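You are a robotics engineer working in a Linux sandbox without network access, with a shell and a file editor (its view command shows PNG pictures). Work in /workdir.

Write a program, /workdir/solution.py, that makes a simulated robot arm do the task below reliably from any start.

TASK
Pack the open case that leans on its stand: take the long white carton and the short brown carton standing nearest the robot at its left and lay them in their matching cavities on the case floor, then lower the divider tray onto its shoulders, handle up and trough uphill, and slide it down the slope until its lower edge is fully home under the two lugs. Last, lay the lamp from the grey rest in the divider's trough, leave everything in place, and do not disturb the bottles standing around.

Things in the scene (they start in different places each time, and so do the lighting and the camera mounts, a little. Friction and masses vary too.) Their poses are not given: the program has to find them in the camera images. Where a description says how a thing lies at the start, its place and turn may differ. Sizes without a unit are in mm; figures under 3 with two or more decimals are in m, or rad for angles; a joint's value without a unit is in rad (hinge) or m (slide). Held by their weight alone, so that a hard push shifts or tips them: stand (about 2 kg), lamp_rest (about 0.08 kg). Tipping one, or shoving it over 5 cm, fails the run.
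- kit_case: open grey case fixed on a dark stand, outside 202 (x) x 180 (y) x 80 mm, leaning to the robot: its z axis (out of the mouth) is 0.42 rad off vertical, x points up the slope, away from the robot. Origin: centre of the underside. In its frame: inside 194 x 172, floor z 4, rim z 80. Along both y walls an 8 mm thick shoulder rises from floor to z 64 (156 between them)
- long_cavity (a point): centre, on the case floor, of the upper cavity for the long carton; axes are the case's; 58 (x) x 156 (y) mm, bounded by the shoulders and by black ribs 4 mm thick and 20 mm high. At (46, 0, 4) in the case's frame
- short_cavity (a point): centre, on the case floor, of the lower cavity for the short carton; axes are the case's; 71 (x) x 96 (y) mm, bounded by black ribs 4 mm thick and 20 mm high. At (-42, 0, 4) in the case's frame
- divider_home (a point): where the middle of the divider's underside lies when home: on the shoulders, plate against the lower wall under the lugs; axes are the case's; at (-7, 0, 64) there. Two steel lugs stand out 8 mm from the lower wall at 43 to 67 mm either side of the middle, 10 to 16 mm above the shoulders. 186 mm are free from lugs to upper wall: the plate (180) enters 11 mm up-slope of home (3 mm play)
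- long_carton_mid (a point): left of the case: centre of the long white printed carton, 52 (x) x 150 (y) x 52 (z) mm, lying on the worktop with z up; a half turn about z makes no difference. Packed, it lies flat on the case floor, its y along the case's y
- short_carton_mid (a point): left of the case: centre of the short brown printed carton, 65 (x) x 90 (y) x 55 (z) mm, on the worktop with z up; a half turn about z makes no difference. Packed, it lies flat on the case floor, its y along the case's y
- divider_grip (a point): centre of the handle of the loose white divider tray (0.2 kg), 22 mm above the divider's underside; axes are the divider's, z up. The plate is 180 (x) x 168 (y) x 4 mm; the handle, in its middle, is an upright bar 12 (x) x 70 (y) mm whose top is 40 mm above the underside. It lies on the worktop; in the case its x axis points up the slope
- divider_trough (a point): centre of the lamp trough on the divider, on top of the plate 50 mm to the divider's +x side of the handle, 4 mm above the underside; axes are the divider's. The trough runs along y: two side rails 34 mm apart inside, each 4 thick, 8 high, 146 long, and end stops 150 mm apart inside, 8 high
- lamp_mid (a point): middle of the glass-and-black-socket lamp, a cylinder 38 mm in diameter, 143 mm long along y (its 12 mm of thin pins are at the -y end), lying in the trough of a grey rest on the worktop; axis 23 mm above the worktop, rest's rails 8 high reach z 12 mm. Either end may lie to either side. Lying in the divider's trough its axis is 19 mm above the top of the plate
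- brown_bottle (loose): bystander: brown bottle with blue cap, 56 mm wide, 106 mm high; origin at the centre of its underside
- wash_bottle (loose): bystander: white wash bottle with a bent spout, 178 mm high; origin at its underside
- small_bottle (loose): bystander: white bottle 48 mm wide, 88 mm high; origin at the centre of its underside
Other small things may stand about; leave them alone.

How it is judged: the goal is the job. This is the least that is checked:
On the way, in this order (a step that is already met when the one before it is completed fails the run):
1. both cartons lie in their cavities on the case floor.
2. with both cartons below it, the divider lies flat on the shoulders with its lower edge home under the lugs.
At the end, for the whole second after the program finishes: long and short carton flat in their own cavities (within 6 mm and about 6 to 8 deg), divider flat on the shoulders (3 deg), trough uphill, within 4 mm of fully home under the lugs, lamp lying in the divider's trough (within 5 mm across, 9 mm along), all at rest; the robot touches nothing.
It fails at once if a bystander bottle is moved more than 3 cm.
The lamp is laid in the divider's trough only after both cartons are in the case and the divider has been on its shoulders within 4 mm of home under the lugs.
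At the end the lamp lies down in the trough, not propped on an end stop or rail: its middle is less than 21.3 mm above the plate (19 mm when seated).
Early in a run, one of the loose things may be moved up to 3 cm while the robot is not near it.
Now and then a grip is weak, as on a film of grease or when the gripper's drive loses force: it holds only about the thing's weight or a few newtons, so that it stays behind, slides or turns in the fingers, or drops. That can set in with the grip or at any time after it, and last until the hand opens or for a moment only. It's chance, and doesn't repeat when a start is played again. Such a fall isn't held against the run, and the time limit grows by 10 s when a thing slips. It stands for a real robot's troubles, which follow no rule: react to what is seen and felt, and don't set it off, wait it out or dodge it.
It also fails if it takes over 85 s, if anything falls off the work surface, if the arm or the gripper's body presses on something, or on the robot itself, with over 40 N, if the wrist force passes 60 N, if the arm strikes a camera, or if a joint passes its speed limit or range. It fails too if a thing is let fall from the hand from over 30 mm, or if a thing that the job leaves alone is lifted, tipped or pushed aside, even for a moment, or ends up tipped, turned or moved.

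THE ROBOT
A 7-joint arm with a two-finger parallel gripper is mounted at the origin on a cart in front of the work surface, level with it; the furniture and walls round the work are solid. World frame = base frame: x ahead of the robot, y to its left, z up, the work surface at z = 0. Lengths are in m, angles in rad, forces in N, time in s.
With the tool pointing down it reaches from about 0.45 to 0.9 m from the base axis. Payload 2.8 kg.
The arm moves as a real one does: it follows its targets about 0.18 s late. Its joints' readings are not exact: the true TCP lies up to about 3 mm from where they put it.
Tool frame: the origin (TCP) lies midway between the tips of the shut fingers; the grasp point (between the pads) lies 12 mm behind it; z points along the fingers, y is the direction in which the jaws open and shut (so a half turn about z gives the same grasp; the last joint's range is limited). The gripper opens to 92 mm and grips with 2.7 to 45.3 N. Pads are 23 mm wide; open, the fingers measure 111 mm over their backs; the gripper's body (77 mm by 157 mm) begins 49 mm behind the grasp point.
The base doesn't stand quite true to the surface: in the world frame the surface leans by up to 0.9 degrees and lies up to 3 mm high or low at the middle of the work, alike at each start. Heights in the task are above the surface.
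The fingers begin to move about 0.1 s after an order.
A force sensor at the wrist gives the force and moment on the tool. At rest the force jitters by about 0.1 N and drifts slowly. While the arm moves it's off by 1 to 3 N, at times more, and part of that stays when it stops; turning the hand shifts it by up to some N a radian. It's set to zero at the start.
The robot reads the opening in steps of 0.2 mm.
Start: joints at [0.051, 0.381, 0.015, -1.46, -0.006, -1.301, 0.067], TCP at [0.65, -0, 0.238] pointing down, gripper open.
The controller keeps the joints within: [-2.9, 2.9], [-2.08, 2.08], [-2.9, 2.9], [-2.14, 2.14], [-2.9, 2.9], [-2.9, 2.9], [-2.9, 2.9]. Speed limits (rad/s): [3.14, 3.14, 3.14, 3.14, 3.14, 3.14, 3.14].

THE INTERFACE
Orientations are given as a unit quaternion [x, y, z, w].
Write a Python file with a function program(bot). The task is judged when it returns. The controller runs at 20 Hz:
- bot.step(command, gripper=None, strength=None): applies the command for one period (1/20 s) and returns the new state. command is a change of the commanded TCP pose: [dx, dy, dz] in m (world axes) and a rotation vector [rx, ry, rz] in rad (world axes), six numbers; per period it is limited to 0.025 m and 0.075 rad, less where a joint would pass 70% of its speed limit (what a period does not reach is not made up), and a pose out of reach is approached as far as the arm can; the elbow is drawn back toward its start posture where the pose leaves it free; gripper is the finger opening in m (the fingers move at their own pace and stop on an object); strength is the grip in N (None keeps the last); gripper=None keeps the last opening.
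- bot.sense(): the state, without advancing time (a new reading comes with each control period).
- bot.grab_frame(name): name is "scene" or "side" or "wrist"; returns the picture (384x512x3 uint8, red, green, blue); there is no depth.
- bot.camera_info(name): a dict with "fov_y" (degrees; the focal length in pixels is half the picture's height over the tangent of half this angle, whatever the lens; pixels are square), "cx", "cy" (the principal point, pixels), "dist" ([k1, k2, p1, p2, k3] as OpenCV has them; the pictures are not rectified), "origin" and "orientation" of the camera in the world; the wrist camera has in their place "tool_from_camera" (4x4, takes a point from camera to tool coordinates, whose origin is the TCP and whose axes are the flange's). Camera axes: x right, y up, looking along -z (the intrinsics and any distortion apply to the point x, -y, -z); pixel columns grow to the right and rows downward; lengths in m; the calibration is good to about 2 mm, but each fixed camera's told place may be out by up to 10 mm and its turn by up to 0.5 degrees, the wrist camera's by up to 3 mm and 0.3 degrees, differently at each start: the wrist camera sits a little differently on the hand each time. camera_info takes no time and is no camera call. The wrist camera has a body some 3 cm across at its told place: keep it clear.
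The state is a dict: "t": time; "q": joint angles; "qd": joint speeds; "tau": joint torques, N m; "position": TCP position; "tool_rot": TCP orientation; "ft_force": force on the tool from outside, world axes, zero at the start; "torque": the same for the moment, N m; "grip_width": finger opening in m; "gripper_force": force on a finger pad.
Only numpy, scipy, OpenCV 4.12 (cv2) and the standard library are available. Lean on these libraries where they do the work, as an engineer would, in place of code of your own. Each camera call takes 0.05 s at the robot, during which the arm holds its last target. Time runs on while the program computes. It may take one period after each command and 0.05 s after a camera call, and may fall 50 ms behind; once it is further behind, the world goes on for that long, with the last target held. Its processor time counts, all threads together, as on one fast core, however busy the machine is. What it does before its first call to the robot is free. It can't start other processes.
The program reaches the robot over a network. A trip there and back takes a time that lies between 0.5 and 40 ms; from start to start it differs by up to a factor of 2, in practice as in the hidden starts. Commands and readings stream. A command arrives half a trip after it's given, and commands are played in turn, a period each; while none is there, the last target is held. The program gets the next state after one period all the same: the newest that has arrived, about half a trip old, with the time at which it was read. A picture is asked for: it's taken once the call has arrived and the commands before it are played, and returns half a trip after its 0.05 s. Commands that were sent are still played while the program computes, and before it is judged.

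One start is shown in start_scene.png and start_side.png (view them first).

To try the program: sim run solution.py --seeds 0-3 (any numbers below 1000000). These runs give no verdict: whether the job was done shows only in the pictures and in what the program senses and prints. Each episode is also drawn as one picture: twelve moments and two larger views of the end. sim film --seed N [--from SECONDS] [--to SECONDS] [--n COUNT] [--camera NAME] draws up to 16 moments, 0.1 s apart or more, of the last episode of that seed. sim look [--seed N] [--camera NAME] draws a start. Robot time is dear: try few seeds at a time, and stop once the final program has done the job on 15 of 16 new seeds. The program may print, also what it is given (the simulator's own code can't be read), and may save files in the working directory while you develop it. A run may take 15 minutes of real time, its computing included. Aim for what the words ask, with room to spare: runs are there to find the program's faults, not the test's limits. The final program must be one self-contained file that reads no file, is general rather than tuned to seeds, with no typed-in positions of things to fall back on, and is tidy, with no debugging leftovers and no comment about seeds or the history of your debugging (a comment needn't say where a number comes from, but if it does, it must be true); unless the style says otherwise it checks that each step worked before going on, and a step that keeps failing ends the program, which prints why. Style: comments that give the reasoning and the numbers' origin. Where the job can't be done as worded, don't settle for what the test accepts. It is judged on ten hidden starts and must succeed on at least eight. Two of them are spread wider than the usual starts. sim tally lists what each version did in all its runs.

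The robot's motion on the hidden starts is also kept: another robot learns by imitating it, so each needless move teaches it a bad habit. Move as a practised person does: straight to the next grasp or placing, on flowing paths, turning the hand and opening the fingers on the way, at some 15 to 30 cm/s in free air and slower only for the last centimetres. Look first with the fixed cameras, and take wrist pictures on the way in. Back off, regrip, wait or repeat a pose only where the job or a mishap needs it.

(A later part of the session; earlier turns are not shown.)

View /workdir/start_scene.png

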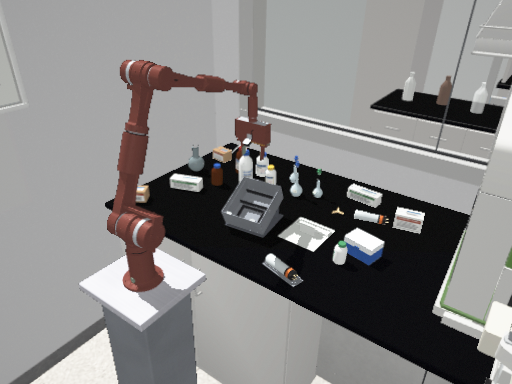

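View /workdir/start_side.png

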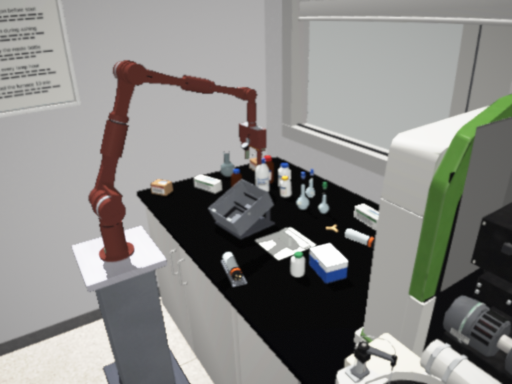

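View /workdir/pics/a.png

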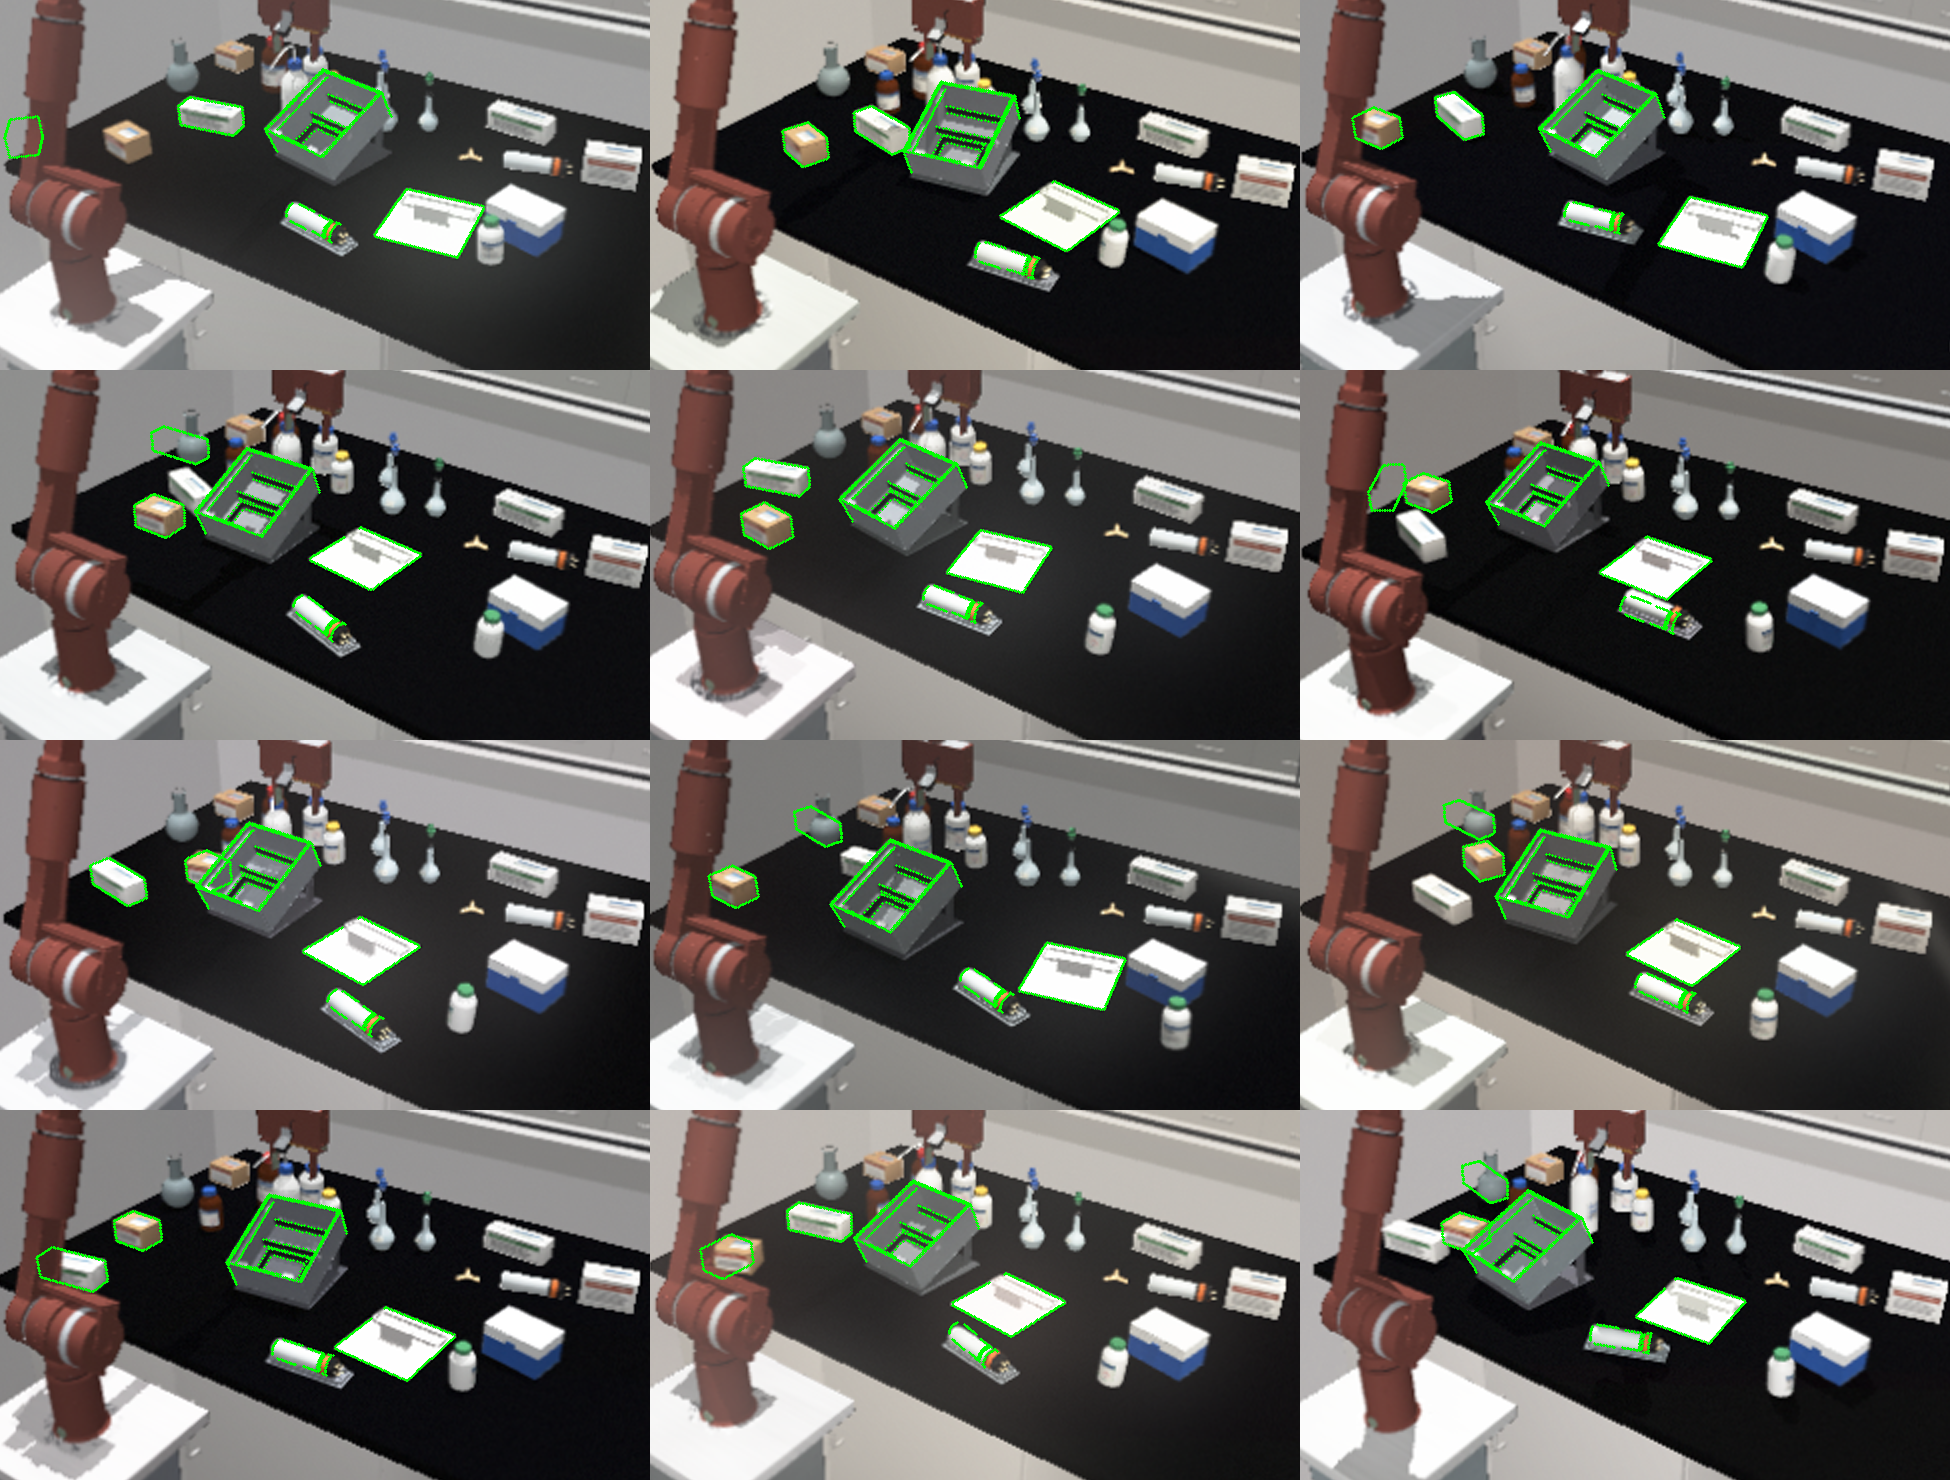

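```bash
cd /workdir; python3 - <<'E'
import pickle,numpy as np
exec(open('t2.py').read().split("if __name__")[0])
for i,xy in ((0,(.425,.33)),(10,(.37,.385)),(1,(.474,.281)),(7,(.405,.426))):
    d=pickle.load(open(f'd/start{i}.pkl','rb'));v=View(*d['scene']);u=v.project(np.array([*xy,.04])).astype(int)
    print(v.rgb[u[1]-6:u[1]+7:4,u[0]-8:u[0]+9:4].reshape(4,-1).astype(int), 'arm',v.rgb[[150,170,220],[130,128,135]].tolist())
s=open('p1_vision.py').read()
a=s.index('def colour_spots');b=s.index('def trough_side')
s=s[:a]+'''def colour_spots(view, thing, zone, others, count=4):
    """The places in the zone where the thing's colour is denser than round about, best first."""
    cell, border = 0.005, 0.1
    xs, ys = (np.arange(zone[k] - border, zone[k + 1] + border, cell) for k in (0, 2))
    xy = grid(xs, ys)
    points = np.c_[xy, TOP_AT_BASE + xy @ TOP_SLOPE + thing.rest + thing.mark[2]]
    uv = view.project(points).reshape(len(xs), len(ys), 2)
    hit = (thing.colour(sample(view.rgb, uv)) & (sample(view.free, uv) > 0)).ravel()
    for other, pose in others:
        hull = Blocks([other.corners[[0, -1]] / MM])
        hit[hit] = ~hull.hides(apply(inv(pose), points[hit]), apply(inv(pose), view.eye))
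    hit = hit.reshape(uv.shape[:2]).astype(np.float32)
    near, around = (cv2.GaussianBlur(hit, (0, 0), share * thing.mark_size / cell) for share in (0.3, 0.8))
    score = (near - around).ravel() * ((xy > zone[::2]) & (xy < zone[1::2])).all(1)
    spots = []
    while len(spots) < count and score.max() > 0.07:
        spots.append(xy[score.argmax()])
        score[np.linalg.norm(xy - spots[-1], axis=1) < max(thing.mark_size, 0.05)] = 0
    view.pace()
    return spots


def shows_colour(view, thing, T):
    """Whether the thing's colour is where T puts it (labels and glare take up to 3/4 of it)."""
    patch = thing.mark + grid(span(0.4, 0.1), span(0.4, 0.1), [0]) * thing.mark_size
    uv = view.project(apply(T, patch))[None]
    free = sample(view.free, uv) > 0
    return (thing.colour(sample(view.rgb, uv)) & free).sum() >= 0.25 * free.sum()


def find_on_worktop(view, thing, zone, others):
    """Colour says roughly where; the outline then has to fit, at whatever turn."""
    symmetric = not thing.mark[:2].any()
    yaws = np.arange(-np.pi / 2, np.pi / 2 if symmetric else 1.5 * np.pi, np.pi / 20)
    matches = []
    for spot in colour_spots(view, thing, zone, others):
        pixel = np.linalg.norm(view.eye - (*spot, 0)) / view.focal
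        step = max(0.004, 1.5 * pixel)
        poses = [on_worktop(spot, yaw, thing.rest) @ frame(-thing.mark * (1, 1, 0)) for yaw in yaws]
        shifts = flat_shifts(0.6 * thing.mark_size, step)
        for T in search(view, thing.shape, poses, shifts, 0.7 * step / pixel, others, keep=2):
            reaches = (2, 2) if view.tool is None else (6, 4, 3, 2)
            match = fit(view, thing.shape, T, ON_WORKTOP, others, reaches)
            if shows_colour(view, thing, match.pose):
                matches.append(match)
        if best_of(matches).merit > 0.85:
            break
    return best_of(matches)


'''+s[b:]
s=s.replace("(r > 70) & (g > 0.62 * r) & (g < 0.93 * r) & (b < 0.72 * r)","(r > 70) & (g > 0.66 * r) & (g < 0.95 * r) & (b < 0.8 * r) & (b < 0.9 * g)")
s=s.replace('''        if tool is not None:
            boxes''','''        if tool is None:
            arm = cv2.morphologyEx(is_red(self.rgb).astype(np.uint8), cv2.MORPH_OPEN, np.ones((7, 7)))
            self.free[cv2.dilate(arm, np.ones((5, 5))) > 0] = 0
        else:
            boxes''')
s=s.replace('''def is_blue''','''def is_red(rgb):
    r, g, b = np.moveaxis(rgb, -1, 0)
    return (r > 40) & (g < 0.72 * r) & (b > 0.75 * g)


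def is_blue''')
open('p1_vision.py','w').write(s)
E
OMP_NUM_THREADS=1 python3 t2.py | cut -c1-140
cat > t3.py <<'E'
exec(open('t2.py').read().split("if __name__")[0])
TH=make_things();o=[]
for f in ['sv0','sv1','sv2','sv3','sp']:
    info,log,pics=pickle.load(open(f'd/{f}.pkl','rb'));print(f)
    c=find_case_afar(View(pics[0][2],info['scene']));ot=[(CASE,c.pose)];cy=c.pose[1,3]
    for n,tag,im,a,b in pics[3:]:
        if n!='wrist':continue
        A,B=tool_pose(a),tool_pose(b);v=View(im,info[n],nudged(B,difference(A,B)*.05/(b['t']-a['t'])),b['grip_width']);s=tag.ljust(8);it=[];t=time.process_time()
        for k in ((0,1) if tag[:4]=='cart' or len(tag)==1 else (2,3) if tag[:3] in('div','lam','hal') else ()):
            m=find_on_worktop(v,TH[k],(.26,.75,cy+.1,.52) if k<2 else (.26,.72,-.55,cy-.08),ot);s+=' | '+show(m);it.append((TH[k].shape,m.pose))
            if m.pose is not None:s+=' z%.1f'%(1e3*(m.pose[2,3]-on_worktop(m.pose[:2,3],0,TH[k].rest)[2,3]))
            if k==2 and m.pose is not None: s+=' tr%.3f'%trough_side(v,m.pose)
        print(s,'%.2f'%(time.process_time()-t),np.array(find_bottles(v)).round(3).tolist())
        if tag=='lamp':o.append(draw(v,it,2)[:600,200:800])
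sv('b',np.vstack([np.hstack(o[:2]),np.hstack(o[2:])]))
E
OMP_NUM_THREADS=1 python3 t3.py
```

View /workdir/pics/b.png

```text
[[171 141 110 230 196 150 221 198 172 162 177 197 219 182 140]
 [136 107  99 200 164 129 232 199 156 244 240 232 206 169 131]
 [115 109 102 139 126 123 121  93  77 132 110  86 131 110  87]
 [ 39  35  35 129 126 120 153 151 147 132 110  87 130 108  84]] arm [[94.0, 65.0, 61.0], [94.0, 64.0, 59.0], [154.0, 92.0, 84.0]]
[[ 65  58  53 221 180 135 214 175 137 189 155 122 135 110  86]
 [227 187 140 226 187 142 246 242 234 243 239 232 229 205 177]
 [174 124 111 162 101  87 160 117  96 184 143 109 154 125  97]
 [161 156 149 162 157 152 165 160 154 197 191 184 160 129 101]] arm [[134.0, 87.0, 79.0], [130.0, 84.0, 76.0], [187.0, 154.0, 148.0]]
[[149 120  88 223 184 136 230 191 142 229 187 138  13  15  16]
 [182 147 110 240 210 160 248 246 240 176 201 216 240 204 148]
 [143 128 119 147 116  89 224 183 133 181 145 106 175 140 103]
 [117 111 100 141 130 122 172 138 100 163 132  96 156 126  92]] arm [[120.0, 68.0, 59.0], [120.0, 67.0, 58.0], [92.0, 53.0, 46.0]]
[[139 129 120 231 194 146 226 191 150 186 151 114  28  24  25]
 [227 188 140 240 218 187 249 249 247 218 225 229 210 171 128]
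 [116  99  94  98  74  62 201 163 122 112  92  70 112  92  70]
 [109 109 106 101  99  97 118 101  84 110  90  68 102  83  63]] arm [[86.0, 52.0, 47.0], [85.0, 52.0, 47.0], [135.0, 77.0, 68.0]]
seed 0
[ 0.666 -0.09 ] -0.20 a0.77 s1.00 | [0.636 0.248]  0.16 a1.00 s1.00 | [0.438 0.334] -0.20 a1.00 s1.00 | [ 0.543 -0.395]  0.14 a1.00 s1.00 | 
[ 0.649 -0.1  ] -0.20 a0.65 s1.00 | [0.617 0.24 ]  0.16 a1.00 s0.94 | [0.419 0.32 ] -0.20 a1.00 s1.00 | [ 0.531 -0.398]  0.14 a0.82 s1.00 | 
[ 0.669 -0.083] -0.20 a0.90 s0.62 | [0.633 0.248]  0.16 a1.00 s0.88 | none | [ 0.635 -0.273] -0.51 a0.88 s0.15 | none 0.07 0.28 ([[0.736, 0.
seed 1
[ 0.638 -0.054]  0.18 a0.81 s1.00 | [0.631 0.185] -0.25 a1.00 s0.93 | [0.475 0.282] -0.32 a1.00 s1.00 | [ 0.586 -0.322] -0.15 a1.00 s1.00 | 
[ 0.629 -0.08 ]  0.17 a0.60 s1.00 | [0.623 0.16 ] -0.27 a0.94 s0.57 | [0.468 0.252] -0.32 a1.00 s1.00 | [ 0.577 -0.343] -0.15 a0.90 s1.00 | 
[ 0.638 -0.052]  0.17 a0.86 s0.50 | [0.63  0.183] -0.26 a1.00 s0.75 | none | [ 0.609 -0.225] -0.29 a0.26 s0.19 | none 0.07 0.29 ([[0.779, 0.
seed 2
[ 0.637 -0.032] -0.16 a0.77 s1.00 | [0.553 0.352] -0.35 a1.00 s1.00 | [0.398 0.463] -0.20 a0.87 s0.77 | [ 0.515 -0.377]  0.19 a1.00 s1.00 | 
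[ 0.652 -0.021] -0.18 a0.55 s1.00 | [0.563 0.36 ] -0.34 a1.00 s1.00 | [0.402 0.473]  0.03 a0.75 s1.00 | [ 0.527 -0.372]  0.20 a0.95 s1.00 | 
[ 0.644 -0.04 ] -0.17 a0.90 s0.54 | [0.759 0.233]  0.33 a0.40 s0.96 | none | none | none 0.09 0.65 ([], False)
seed 3
[0.558 0.057]  0.05 a0.82 s1.00 | [0.574 0.291] -0.36 a1.00 s0.78 | [0.438 0.263]  0.06 a0.98 s1.00 | [ 0.617 -0.182] -0.08 a1.00 s1.00 | [ 
[0.562 0.03 ]  0.02 a0.58 s1.00 | [0.573 0.267] -0.43 a0.97 s0.49 | [0.446 0.24 ]  0.07 a0.98 s0.94 | [ 0.617 -0.202] -0.09 a1.00 s1.00 | [ 
[0.616 0.11 ]  0.05 a0.18 s0.35 | [0.588 0.289] -0.31 a0.00 s0.00 | none | [ 0.625 -0.183] -0.09 a1.00 s0.59 | none 0.07 0.34 ([[0.782, 0.15
seed 4
[0.57  0.053] -0.15 a0.83 s1.00 | [0.754 0.496] -0.25 a0.52 s1.00 | [0.354 0.286] -0.10 a1.00 s1.00 | [ 0.566 -0.192]  0.19 a1.00 s1.00 | no
[0.572 0.039] -0.16 a0.66 s1.00 | [0.734 0.415] -0.31 a0.88 s0.68 | [0.359 0.281] -0.08 a1.00 s1.00 | [ 0.566 -0.204]  0.18 a1.00 s1.00 | [ 
[0.589 0.055] -0.17 a0.92 s0.20 | [0.743 0.151] -1.56 a0.32 s0.79 | none | [ 0.581 -0.194]  0.18 a1.00 s0.45 | none 0.07 0.60 ([[0.767, 0.12
seed 5
[0.623 0.114] -0.08 a0.80 s1.00 | [0.388 0.309] -0.38 a0.98 s1.00 | [0.545 0.448]  0.02 a0.94 s1.00 | [ 0.598 -0.179] -0.03 a1.00 s1.00 | [ 
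[0.45  0.187] -0.39 a0.28 s1.00 | [0.649 0.341] -0.95 a0.74 s0.70 | [0.558 0.473] -0.20 a0.83 s0.28 | [ 0.602 -0.173] -0.05 a1.00 s1.00 | [ 
[0.645 0.122] -0.09 a0.75 s0.50 | none | none | [ 0.61  -0.179] -0.05 a1.00 s0.54 | none 0.09 0.24 ([], 0.104)
seed 6
[0.59  0.064] -0.04 a0.84 s1.00 | [0.465 0.406] -0.19 a1.00 s1.00 | [0.621 0.258] -0.15 a1.00 s0.51 | [ 0.562 -0.209] -0.18 a1.00 s1.00 | no
[0.594 0.054] -0.05 a0.64 s1.00 | [0.475 0.396] -0.24 a0.94 s1.00 | none | [ 0.561 -0.216] -0.19 a1.00 s1.00 | [ 0.355 -0.326] -0.29 a0.71 s
[0.587 0.051] -0.05 a0.93 s0.17 | [0.632 0.22 ]  0.22 a0.81 s0.50 | [0.62  0.243]  0.21 a0.88 s0.49 | [ 0.555 -0.224] -0.19 a1.00 s0.40 | no
seed 7
[0.502 0.001] -0.12 a0.85 s1.00 | [0.647 0.216] -0.21 a1.00 s0.45 | [0.405 0.428] -0.09 a1.00 s0.80 | [ 0.538 -0.394]  0.19 a1.00 s1.00 | no
[0.5   0.006] -0.12 a0.75 s1.00 | [0.738 0.432] -0.26 a0.88 s0.73 | [0.399 0.437] -0.07 a0.92 s1.00 | [ 0.54  -0.386]  0.19 a0.90 s1.00 | [ 
[ 0.542 -0.021]  0.12 a0.00 s0.00 | [0.67  0.223]  0.02 a0.99 s1.00 | none | [ 0.557 -0.394] -1.39 a1.00 s0.14 | none 0.08 0.33 ([], 0.0)
seed 8
[0.568 0.021]  0.13 a0.82 s1.00 | [0.429 0.256] -0.16 a1.00 s1.00 | [0.624 0.305] -0.39 a1.00 s1.00 | [ 0.599 -0.28 ] -0.10 a1.00 s1.00 | no
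[ 0.553 -0.005]  0.11 a0.66 s1.00 | [0.419 0.234] -0.20 a0.80 s1.00 | [0.603 0.278] -0.42 a0.98 s0.57 | [ 0.579 -0.299] -0.10 a1.00 s1.00 | 
[0.622 0.051]  0.10 a0.23 s0.41 | [0.634 0.338] -0.37 a0.79 s0.37 | [0.617 0.312] -0.38 a1.00 s0.43 | [ 0.586 -0.277] -0.11 a1.00 s0.35 | no
seed 9
[ 0.601 -0.015]  0.11 a0.82 s1.00 | [0.337 0.408]  0.17 a1.00 s0.37 | [0.553 0.413]  0.01 a1.00 s1.00 | [ 0.513 -0.327] -0.08 a1.00 s1.00 | 
[ 0.581 -0.027]  0.11 a0.73 s1.00 | [0.311 0.394]  0.22 a0.98 s1.00 | [0.528 0.399] -0.01 a0.92 s1.00 | [ 0.495 -0.333] -0.07 a0.93 s1.00 | 
[ 0.602 -0.027]  0.11 a1.00 s0.30 | [0.767 0.154]  0.69 a0.22 s1.00 | none | [ 0.522 -0.233] -0.08 a0.47 s0.21 | none 0.10 0.41 ([[0.784, 0.
seed 10
[0.619 0.043] -0.14 a0.64 s1.00 | [0.346 0.35 ] -1.13 a0.77 s0.61 | [0.372 0.382]  0.43 a1.00 s0.61 | [ 0.599 -0.204] -0.15 a1.00 s1.00 | no
[0.6   0.049] -0.14 a0.50 s1.00 | [0.585 0.353]  0.23 a1.00 s0.71 | [0.352 0.389]  0.40 a0.90 s1.00 | [ 0.58 -0.2 ] -0.15 a1.00 s1.00 | none
[0.605 0.036] -0.16 a0.56 s0.32 | [0.59  0.337]  0.20 a1.00 s0.35 | none | [ 0.585 -0.21 ] -0.15 a1.00 s0.47 | none 0.10 0.73 ([[0.726, 0.25
seed 11
[0.481 0.085] -0.18 a0.71 s1.00 | [0.409 0.387]  0.12 a0.97 s0.93 | [0.508 0.322]  0.04 a0.84 s0.69 | [ 0.584 -0.26 ]  0.07 a1.00 s1.00 | [ 
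[0.487 0.009] -0.21 a0.29 s1.00 | [0.761 0.164] -0.41 a0.52 s1.00 | [0.696 0.31 ] -0.49 a0.58 s0.52 | [ 0.609 -0.244]  0.06 a1.00 s1.00 | [ 
[0.538 0.055] -0.26 a0.00 s0.00 | [0.741 0.229] -0.91 a0.37 s1.00 | none | [ 0.605 -0.256]  0.06 a1.00 s0.45 | none 0.07 0.36 ([[0.763, 0.14
sv0
cart_mv  | [0.633 0.248]  0.16 a1.00 s1.00 z3.6 | [0.432 0.33 ] -0.21 a1.00 s0.86 z2.3 0.18 [[0.735, 0.064, 0.034, 0.178]]
cart_mv  | [0.631 0.249]  0.16 a1.00 s1.00 z2.6 | [0.431 0.33 ] -0.20 a1.00 s1.00 z2.5 0.17 []
cart_mv  | [0.631 0.249]  0.16 a1.00 s0.74 z2.2 | [0.43  0.331] -0.20 a1.00 s1.00 z1.2 0.19 []
cart     | [0.63  0.249]  0.15 a1.00 s0.56 z1.7 | [0.431 0.331] -0.21 a1.00 s1.00 z3.5 0.16 []
case_mv  0.00 []
case_mv  0.00 [[0.842, 0.145, 0.028, 0.106]]
case_mv  0.00 [[0.736, 0.065, 0.034, 0.178], [0.824, 0.137, 0.034, 0.178], [0.841, 0.142, 0.028, 0.106]]
case     0.00 [[0.735, 0.065, 0.034, 0.178], [0.957, 0.135, 0.028, 0.106], [0.846, 0.136, 0.028, 0.106]]
case2    0.00 [[0.818, 0.115, 0.034, 0.178], [0.961, 0.14, 0.028, 0.106]]
div_mv   | [ 0.458 -0.237] -0.17 a0.53 s0.36 z-0.2 tr0.000 | none 0.16 []
div_mv   | [ 0.648 -0.378]  0.14 a0.53 s0.37 z-0.0 tr0.000 | [ 0.394 -0.224] -0.16 a0.96 s1.00 z1.4 0.51 []
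div      | [ 0.548 -0.391]  0.14 a1.00 s0.42 z2.3 tr0.000 | [ 0.394 -0.225] -0.16 a0.87 s1.00 z-0.7 0.79 []
lamp     | [ 0.548 -0.394]  0.14 a1.00 s0.37 z1.3 tr0.000 | [ 0.394 -0.226] -0.24 a0.67 s1.00 z3.7 0.59 []
half     | [ 0.548 -0.394]  0.14 a1.00 s0.37 z1.3 tr0.000 | [ 0.394 -0.226] -0.24 a0.68 s1.00 z3.7 0.59 []
shut     0.00 []
sv1
cart_mv  | [0.626 0.186] -0.25 a1.00 s1.00 z4.0 | [0.469 0.282] -0.32 a1.00 s0.90 z1.2 0.20 []
cart_mv  | [0.625 0.186] -0.26 a1.00 s0.77 z0.4 | [0.468 0.282] -0.33 a0.96 s1.00 z0.7 0.22 [[0.701, 0.278, 0.034, 0.178], [0.753, 0.273, 0.028, 0.106]]
cart_mv  | [0.625 0.185] -0.27 a0.97 s0.49 z0.3 | [0.468 0.281] -0.33 a1.00 s1.00 z1.2 0.44 [[0.747, 0.271, 0.028, 0.106]]
cart     | [0.469 0.246] -0.08 a0.55 s0.62 z-0.0 | [0.469 0.28 ] -0.34 a0.94 s0.81 z0.8 0.54 []
case_mv  0.00 [[0.68, 0.27, 0.034, 0.178], [0.754, 0.266, 0.028, 0.106]]
case_mv  0.00 [[0.899, 0.088, 0.028, 0.106], [0.755, 0.268, 0.028, 0.106]]
case_mv  0.00 [[0.756, 0.267, 0.028, 0.106]]
case     0.00 []
case2    0.00 [[0.792, 0.118, 0.034, 0.178]]
div_mv   | none | none 0.15 []
div_mv   | [ 0.584 -0.325] -0.15 a1.00 s0.49 z1.6 tr-0.001 | none 0.62 []
div      | [ 0.584 -0.325] -0.15 a1.00 s0.60 z1.4 tr0.087 | none 0.15 []
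lamp     | [ 0.579 -0.332]  1.42 a0.97 s0.39 z-0.0 tr0.002 | none 0.31 []
half     | [ 0.579 -0.332]  1.42 a0.95 s0.40 z-0.0 tr0.003 | none 0.33 []
shut     0.00 []
sv2
cart_mv  | [0.405 0.32 ] -0.38 a1.00 s0.62 z-0.1 | [0.563 0.461]  0.05 a0.94 s0.48 z0.8 0.20 []
cart_mv  | [0.403 0.323] -0.38 a1.00 s1.00 z0.8 | [0.575 0.451] -1.52 a0.96 s0.25 z0.0 0.20 []
cart_mv  | [0.403 0.323] -0.39 a0.98 s1.00 z1.2 | [0.562 0.463]  0.04 a0.98 s0.51 z0.4 0.16 []
cart     | [0.402 0.323] -0.39 a1.00 s0.98 z1.0 | [0.563 0.462]  0.03 a0.96 s0.72 z-0.3 0.18 []
case_mv  0.00 [[0.68, 0.318, 0.034, 0.178], [0.754, 0.329, 0.028, 0.106]]
case_mv  0.00 []
case_mv  0.00 [[0.82, 0.153, 0.034, 0.178]]
case     0.00 []
case2    0.00 [[0.962, 0.144, 0.028, 0.106]]
div_mv   | [ 0.609 -0.175] -0.05 a1.00 s0.57 z1.7 tr0.103 | none 0.16 []
div_mv   | [ 0.61  -0.176] -0.05 a1.00 s1.00 z1.4 tr0.401 | none 0.18 []
div      | [ 0.61  -0.176] -0.05 a1.00 s0.71 z1.3 tr0.389 | [ 0.449 -0.277] -0.03 a0.94 s1.00 z-0.3 0.33 []
lamp     | [ 0.606 -0.172] -1.62 a1.00 s0.41 z0.0 tr0.002 | [ 0.45  -0.279] -0.03 a0.75 s1.00 z1.0 0.67 []
half     | [ 0.606 -0.172] -1.62 a1.00 s0.41 z0.0 tr0.002 | [ 0.45  -0.279] -0.03 a0.74 s1.00 z0.8 0.65 []
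shut     0.00 []
sv3
cart_mv  | [0.54  0.159]  1.38 a0.89 s0.67 z0.3 | [0.536 0.334]  0.12 a0.77 s1.00 z4.5 0.35 []
cart_mv  | [0.442 0.384]  0.10 a0.69 s0.96 z1.0 | [0.534 0.337]  0.14 a0.92 s1.00 z9.0 0.42 [[0.717, 0.319, 0.028, 0.106]]
cart_mv  | [0.443 0.382]  0.12 a1.00 s1.00 z3.1 | [0.536 0.338]  0.13 a1.00 s1.00 z1.5 0.15 [[0.717, 0.318, 0.028, 0.106]]
cart     | [0.444 0.382]  0.12 a1.00 s1.00 z2.4 | [0.536 0.337]  0.13 a0.98 s1.00 z1.3 0.14 [[0.717, 0.316, 0.028, 0.106]]
case_mv  0.00 [[0.721, 0.314, 0.028, 0.106]]
case_mv  0.00 [[0.776, 0.147, 0.034, 0.178], [0.651, 0.284, 0.034, 0.178], [0.723, 0.313, 0.028, 0.106]]
case_mv  0.00 []
case     0.00 [[0.828, 0.13, 0.034, 0.178], [0.965, 0.133, 0.028, 0.106], [0.878, 0.164, 0.028, 0.106]]
case2    0.00 [[0.964, 0.139, 0.028, 0.106], [0.768, 0.151, 0.034, 0.178]]
div_mv   | [ 0.61  -0.256]  0.06 a1.00 s0.37 z1.1 tr0.000 | none 0.58 []
div_mv   | [ 0.61  -0.256]  0.06 a1.00 s0.69 z1.6 tr0.379 | [ 0.413 -0.224]  0.36 a0.87 s1.00 z0.8 0.31 []
div      | [ 0.611 -0.256]  0.06 a1.00 s1.00 z1.7 tr0.388 | [ 0.413 -0.223]  0.36 a0.96 s1.00 z0.9 0.29 []
lamp     | [ 0.607 -0.264] -1.51 a1.00 s0.42 z0.0 tr0.001 | [ 0.414 -0.223]  0.38 a0.88 s1.00 z5.3 0.73 []
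half     | [ 0.607 -0.264] -1.51 a1.00 s0.42 z0.0 tr-0.000 | [ 0.414 -0.223]  0.38 a0.86 s1.00 z5.4 0.62 []
shut     0.00 []
sp
a        | [0.671 0.223]  0.02 a0.96 s0.62 z2.3 | none 0.16 [[0.776, 0.16, 0.034, 0.178], [0.791, 0.246, 0.028, 0.106]]
b        | [0.67  0.223]  0.02 a1.00 s1.00 z5.8 | none 0.07 [[0.79, 0.141, 0.028, 0.106], [0.787, 0.246, 0.028, 0.106]]
c        | [0.669 0.224]  0.02 a1.00 s1.00 z3.9 | none 0.08 [[0.774, 0.161, 0.034, 0.178], [0.791, 0.247, 0.028, 0.106]]
d        | [0.669 0.224]  0.02 a1.00 s0.88 z3.7 | [0.423 0.423]  1.48 a0.71 s0.34 z-0.1 0.14 [[0.789, 0.247, 0.028, 0.106]]
```

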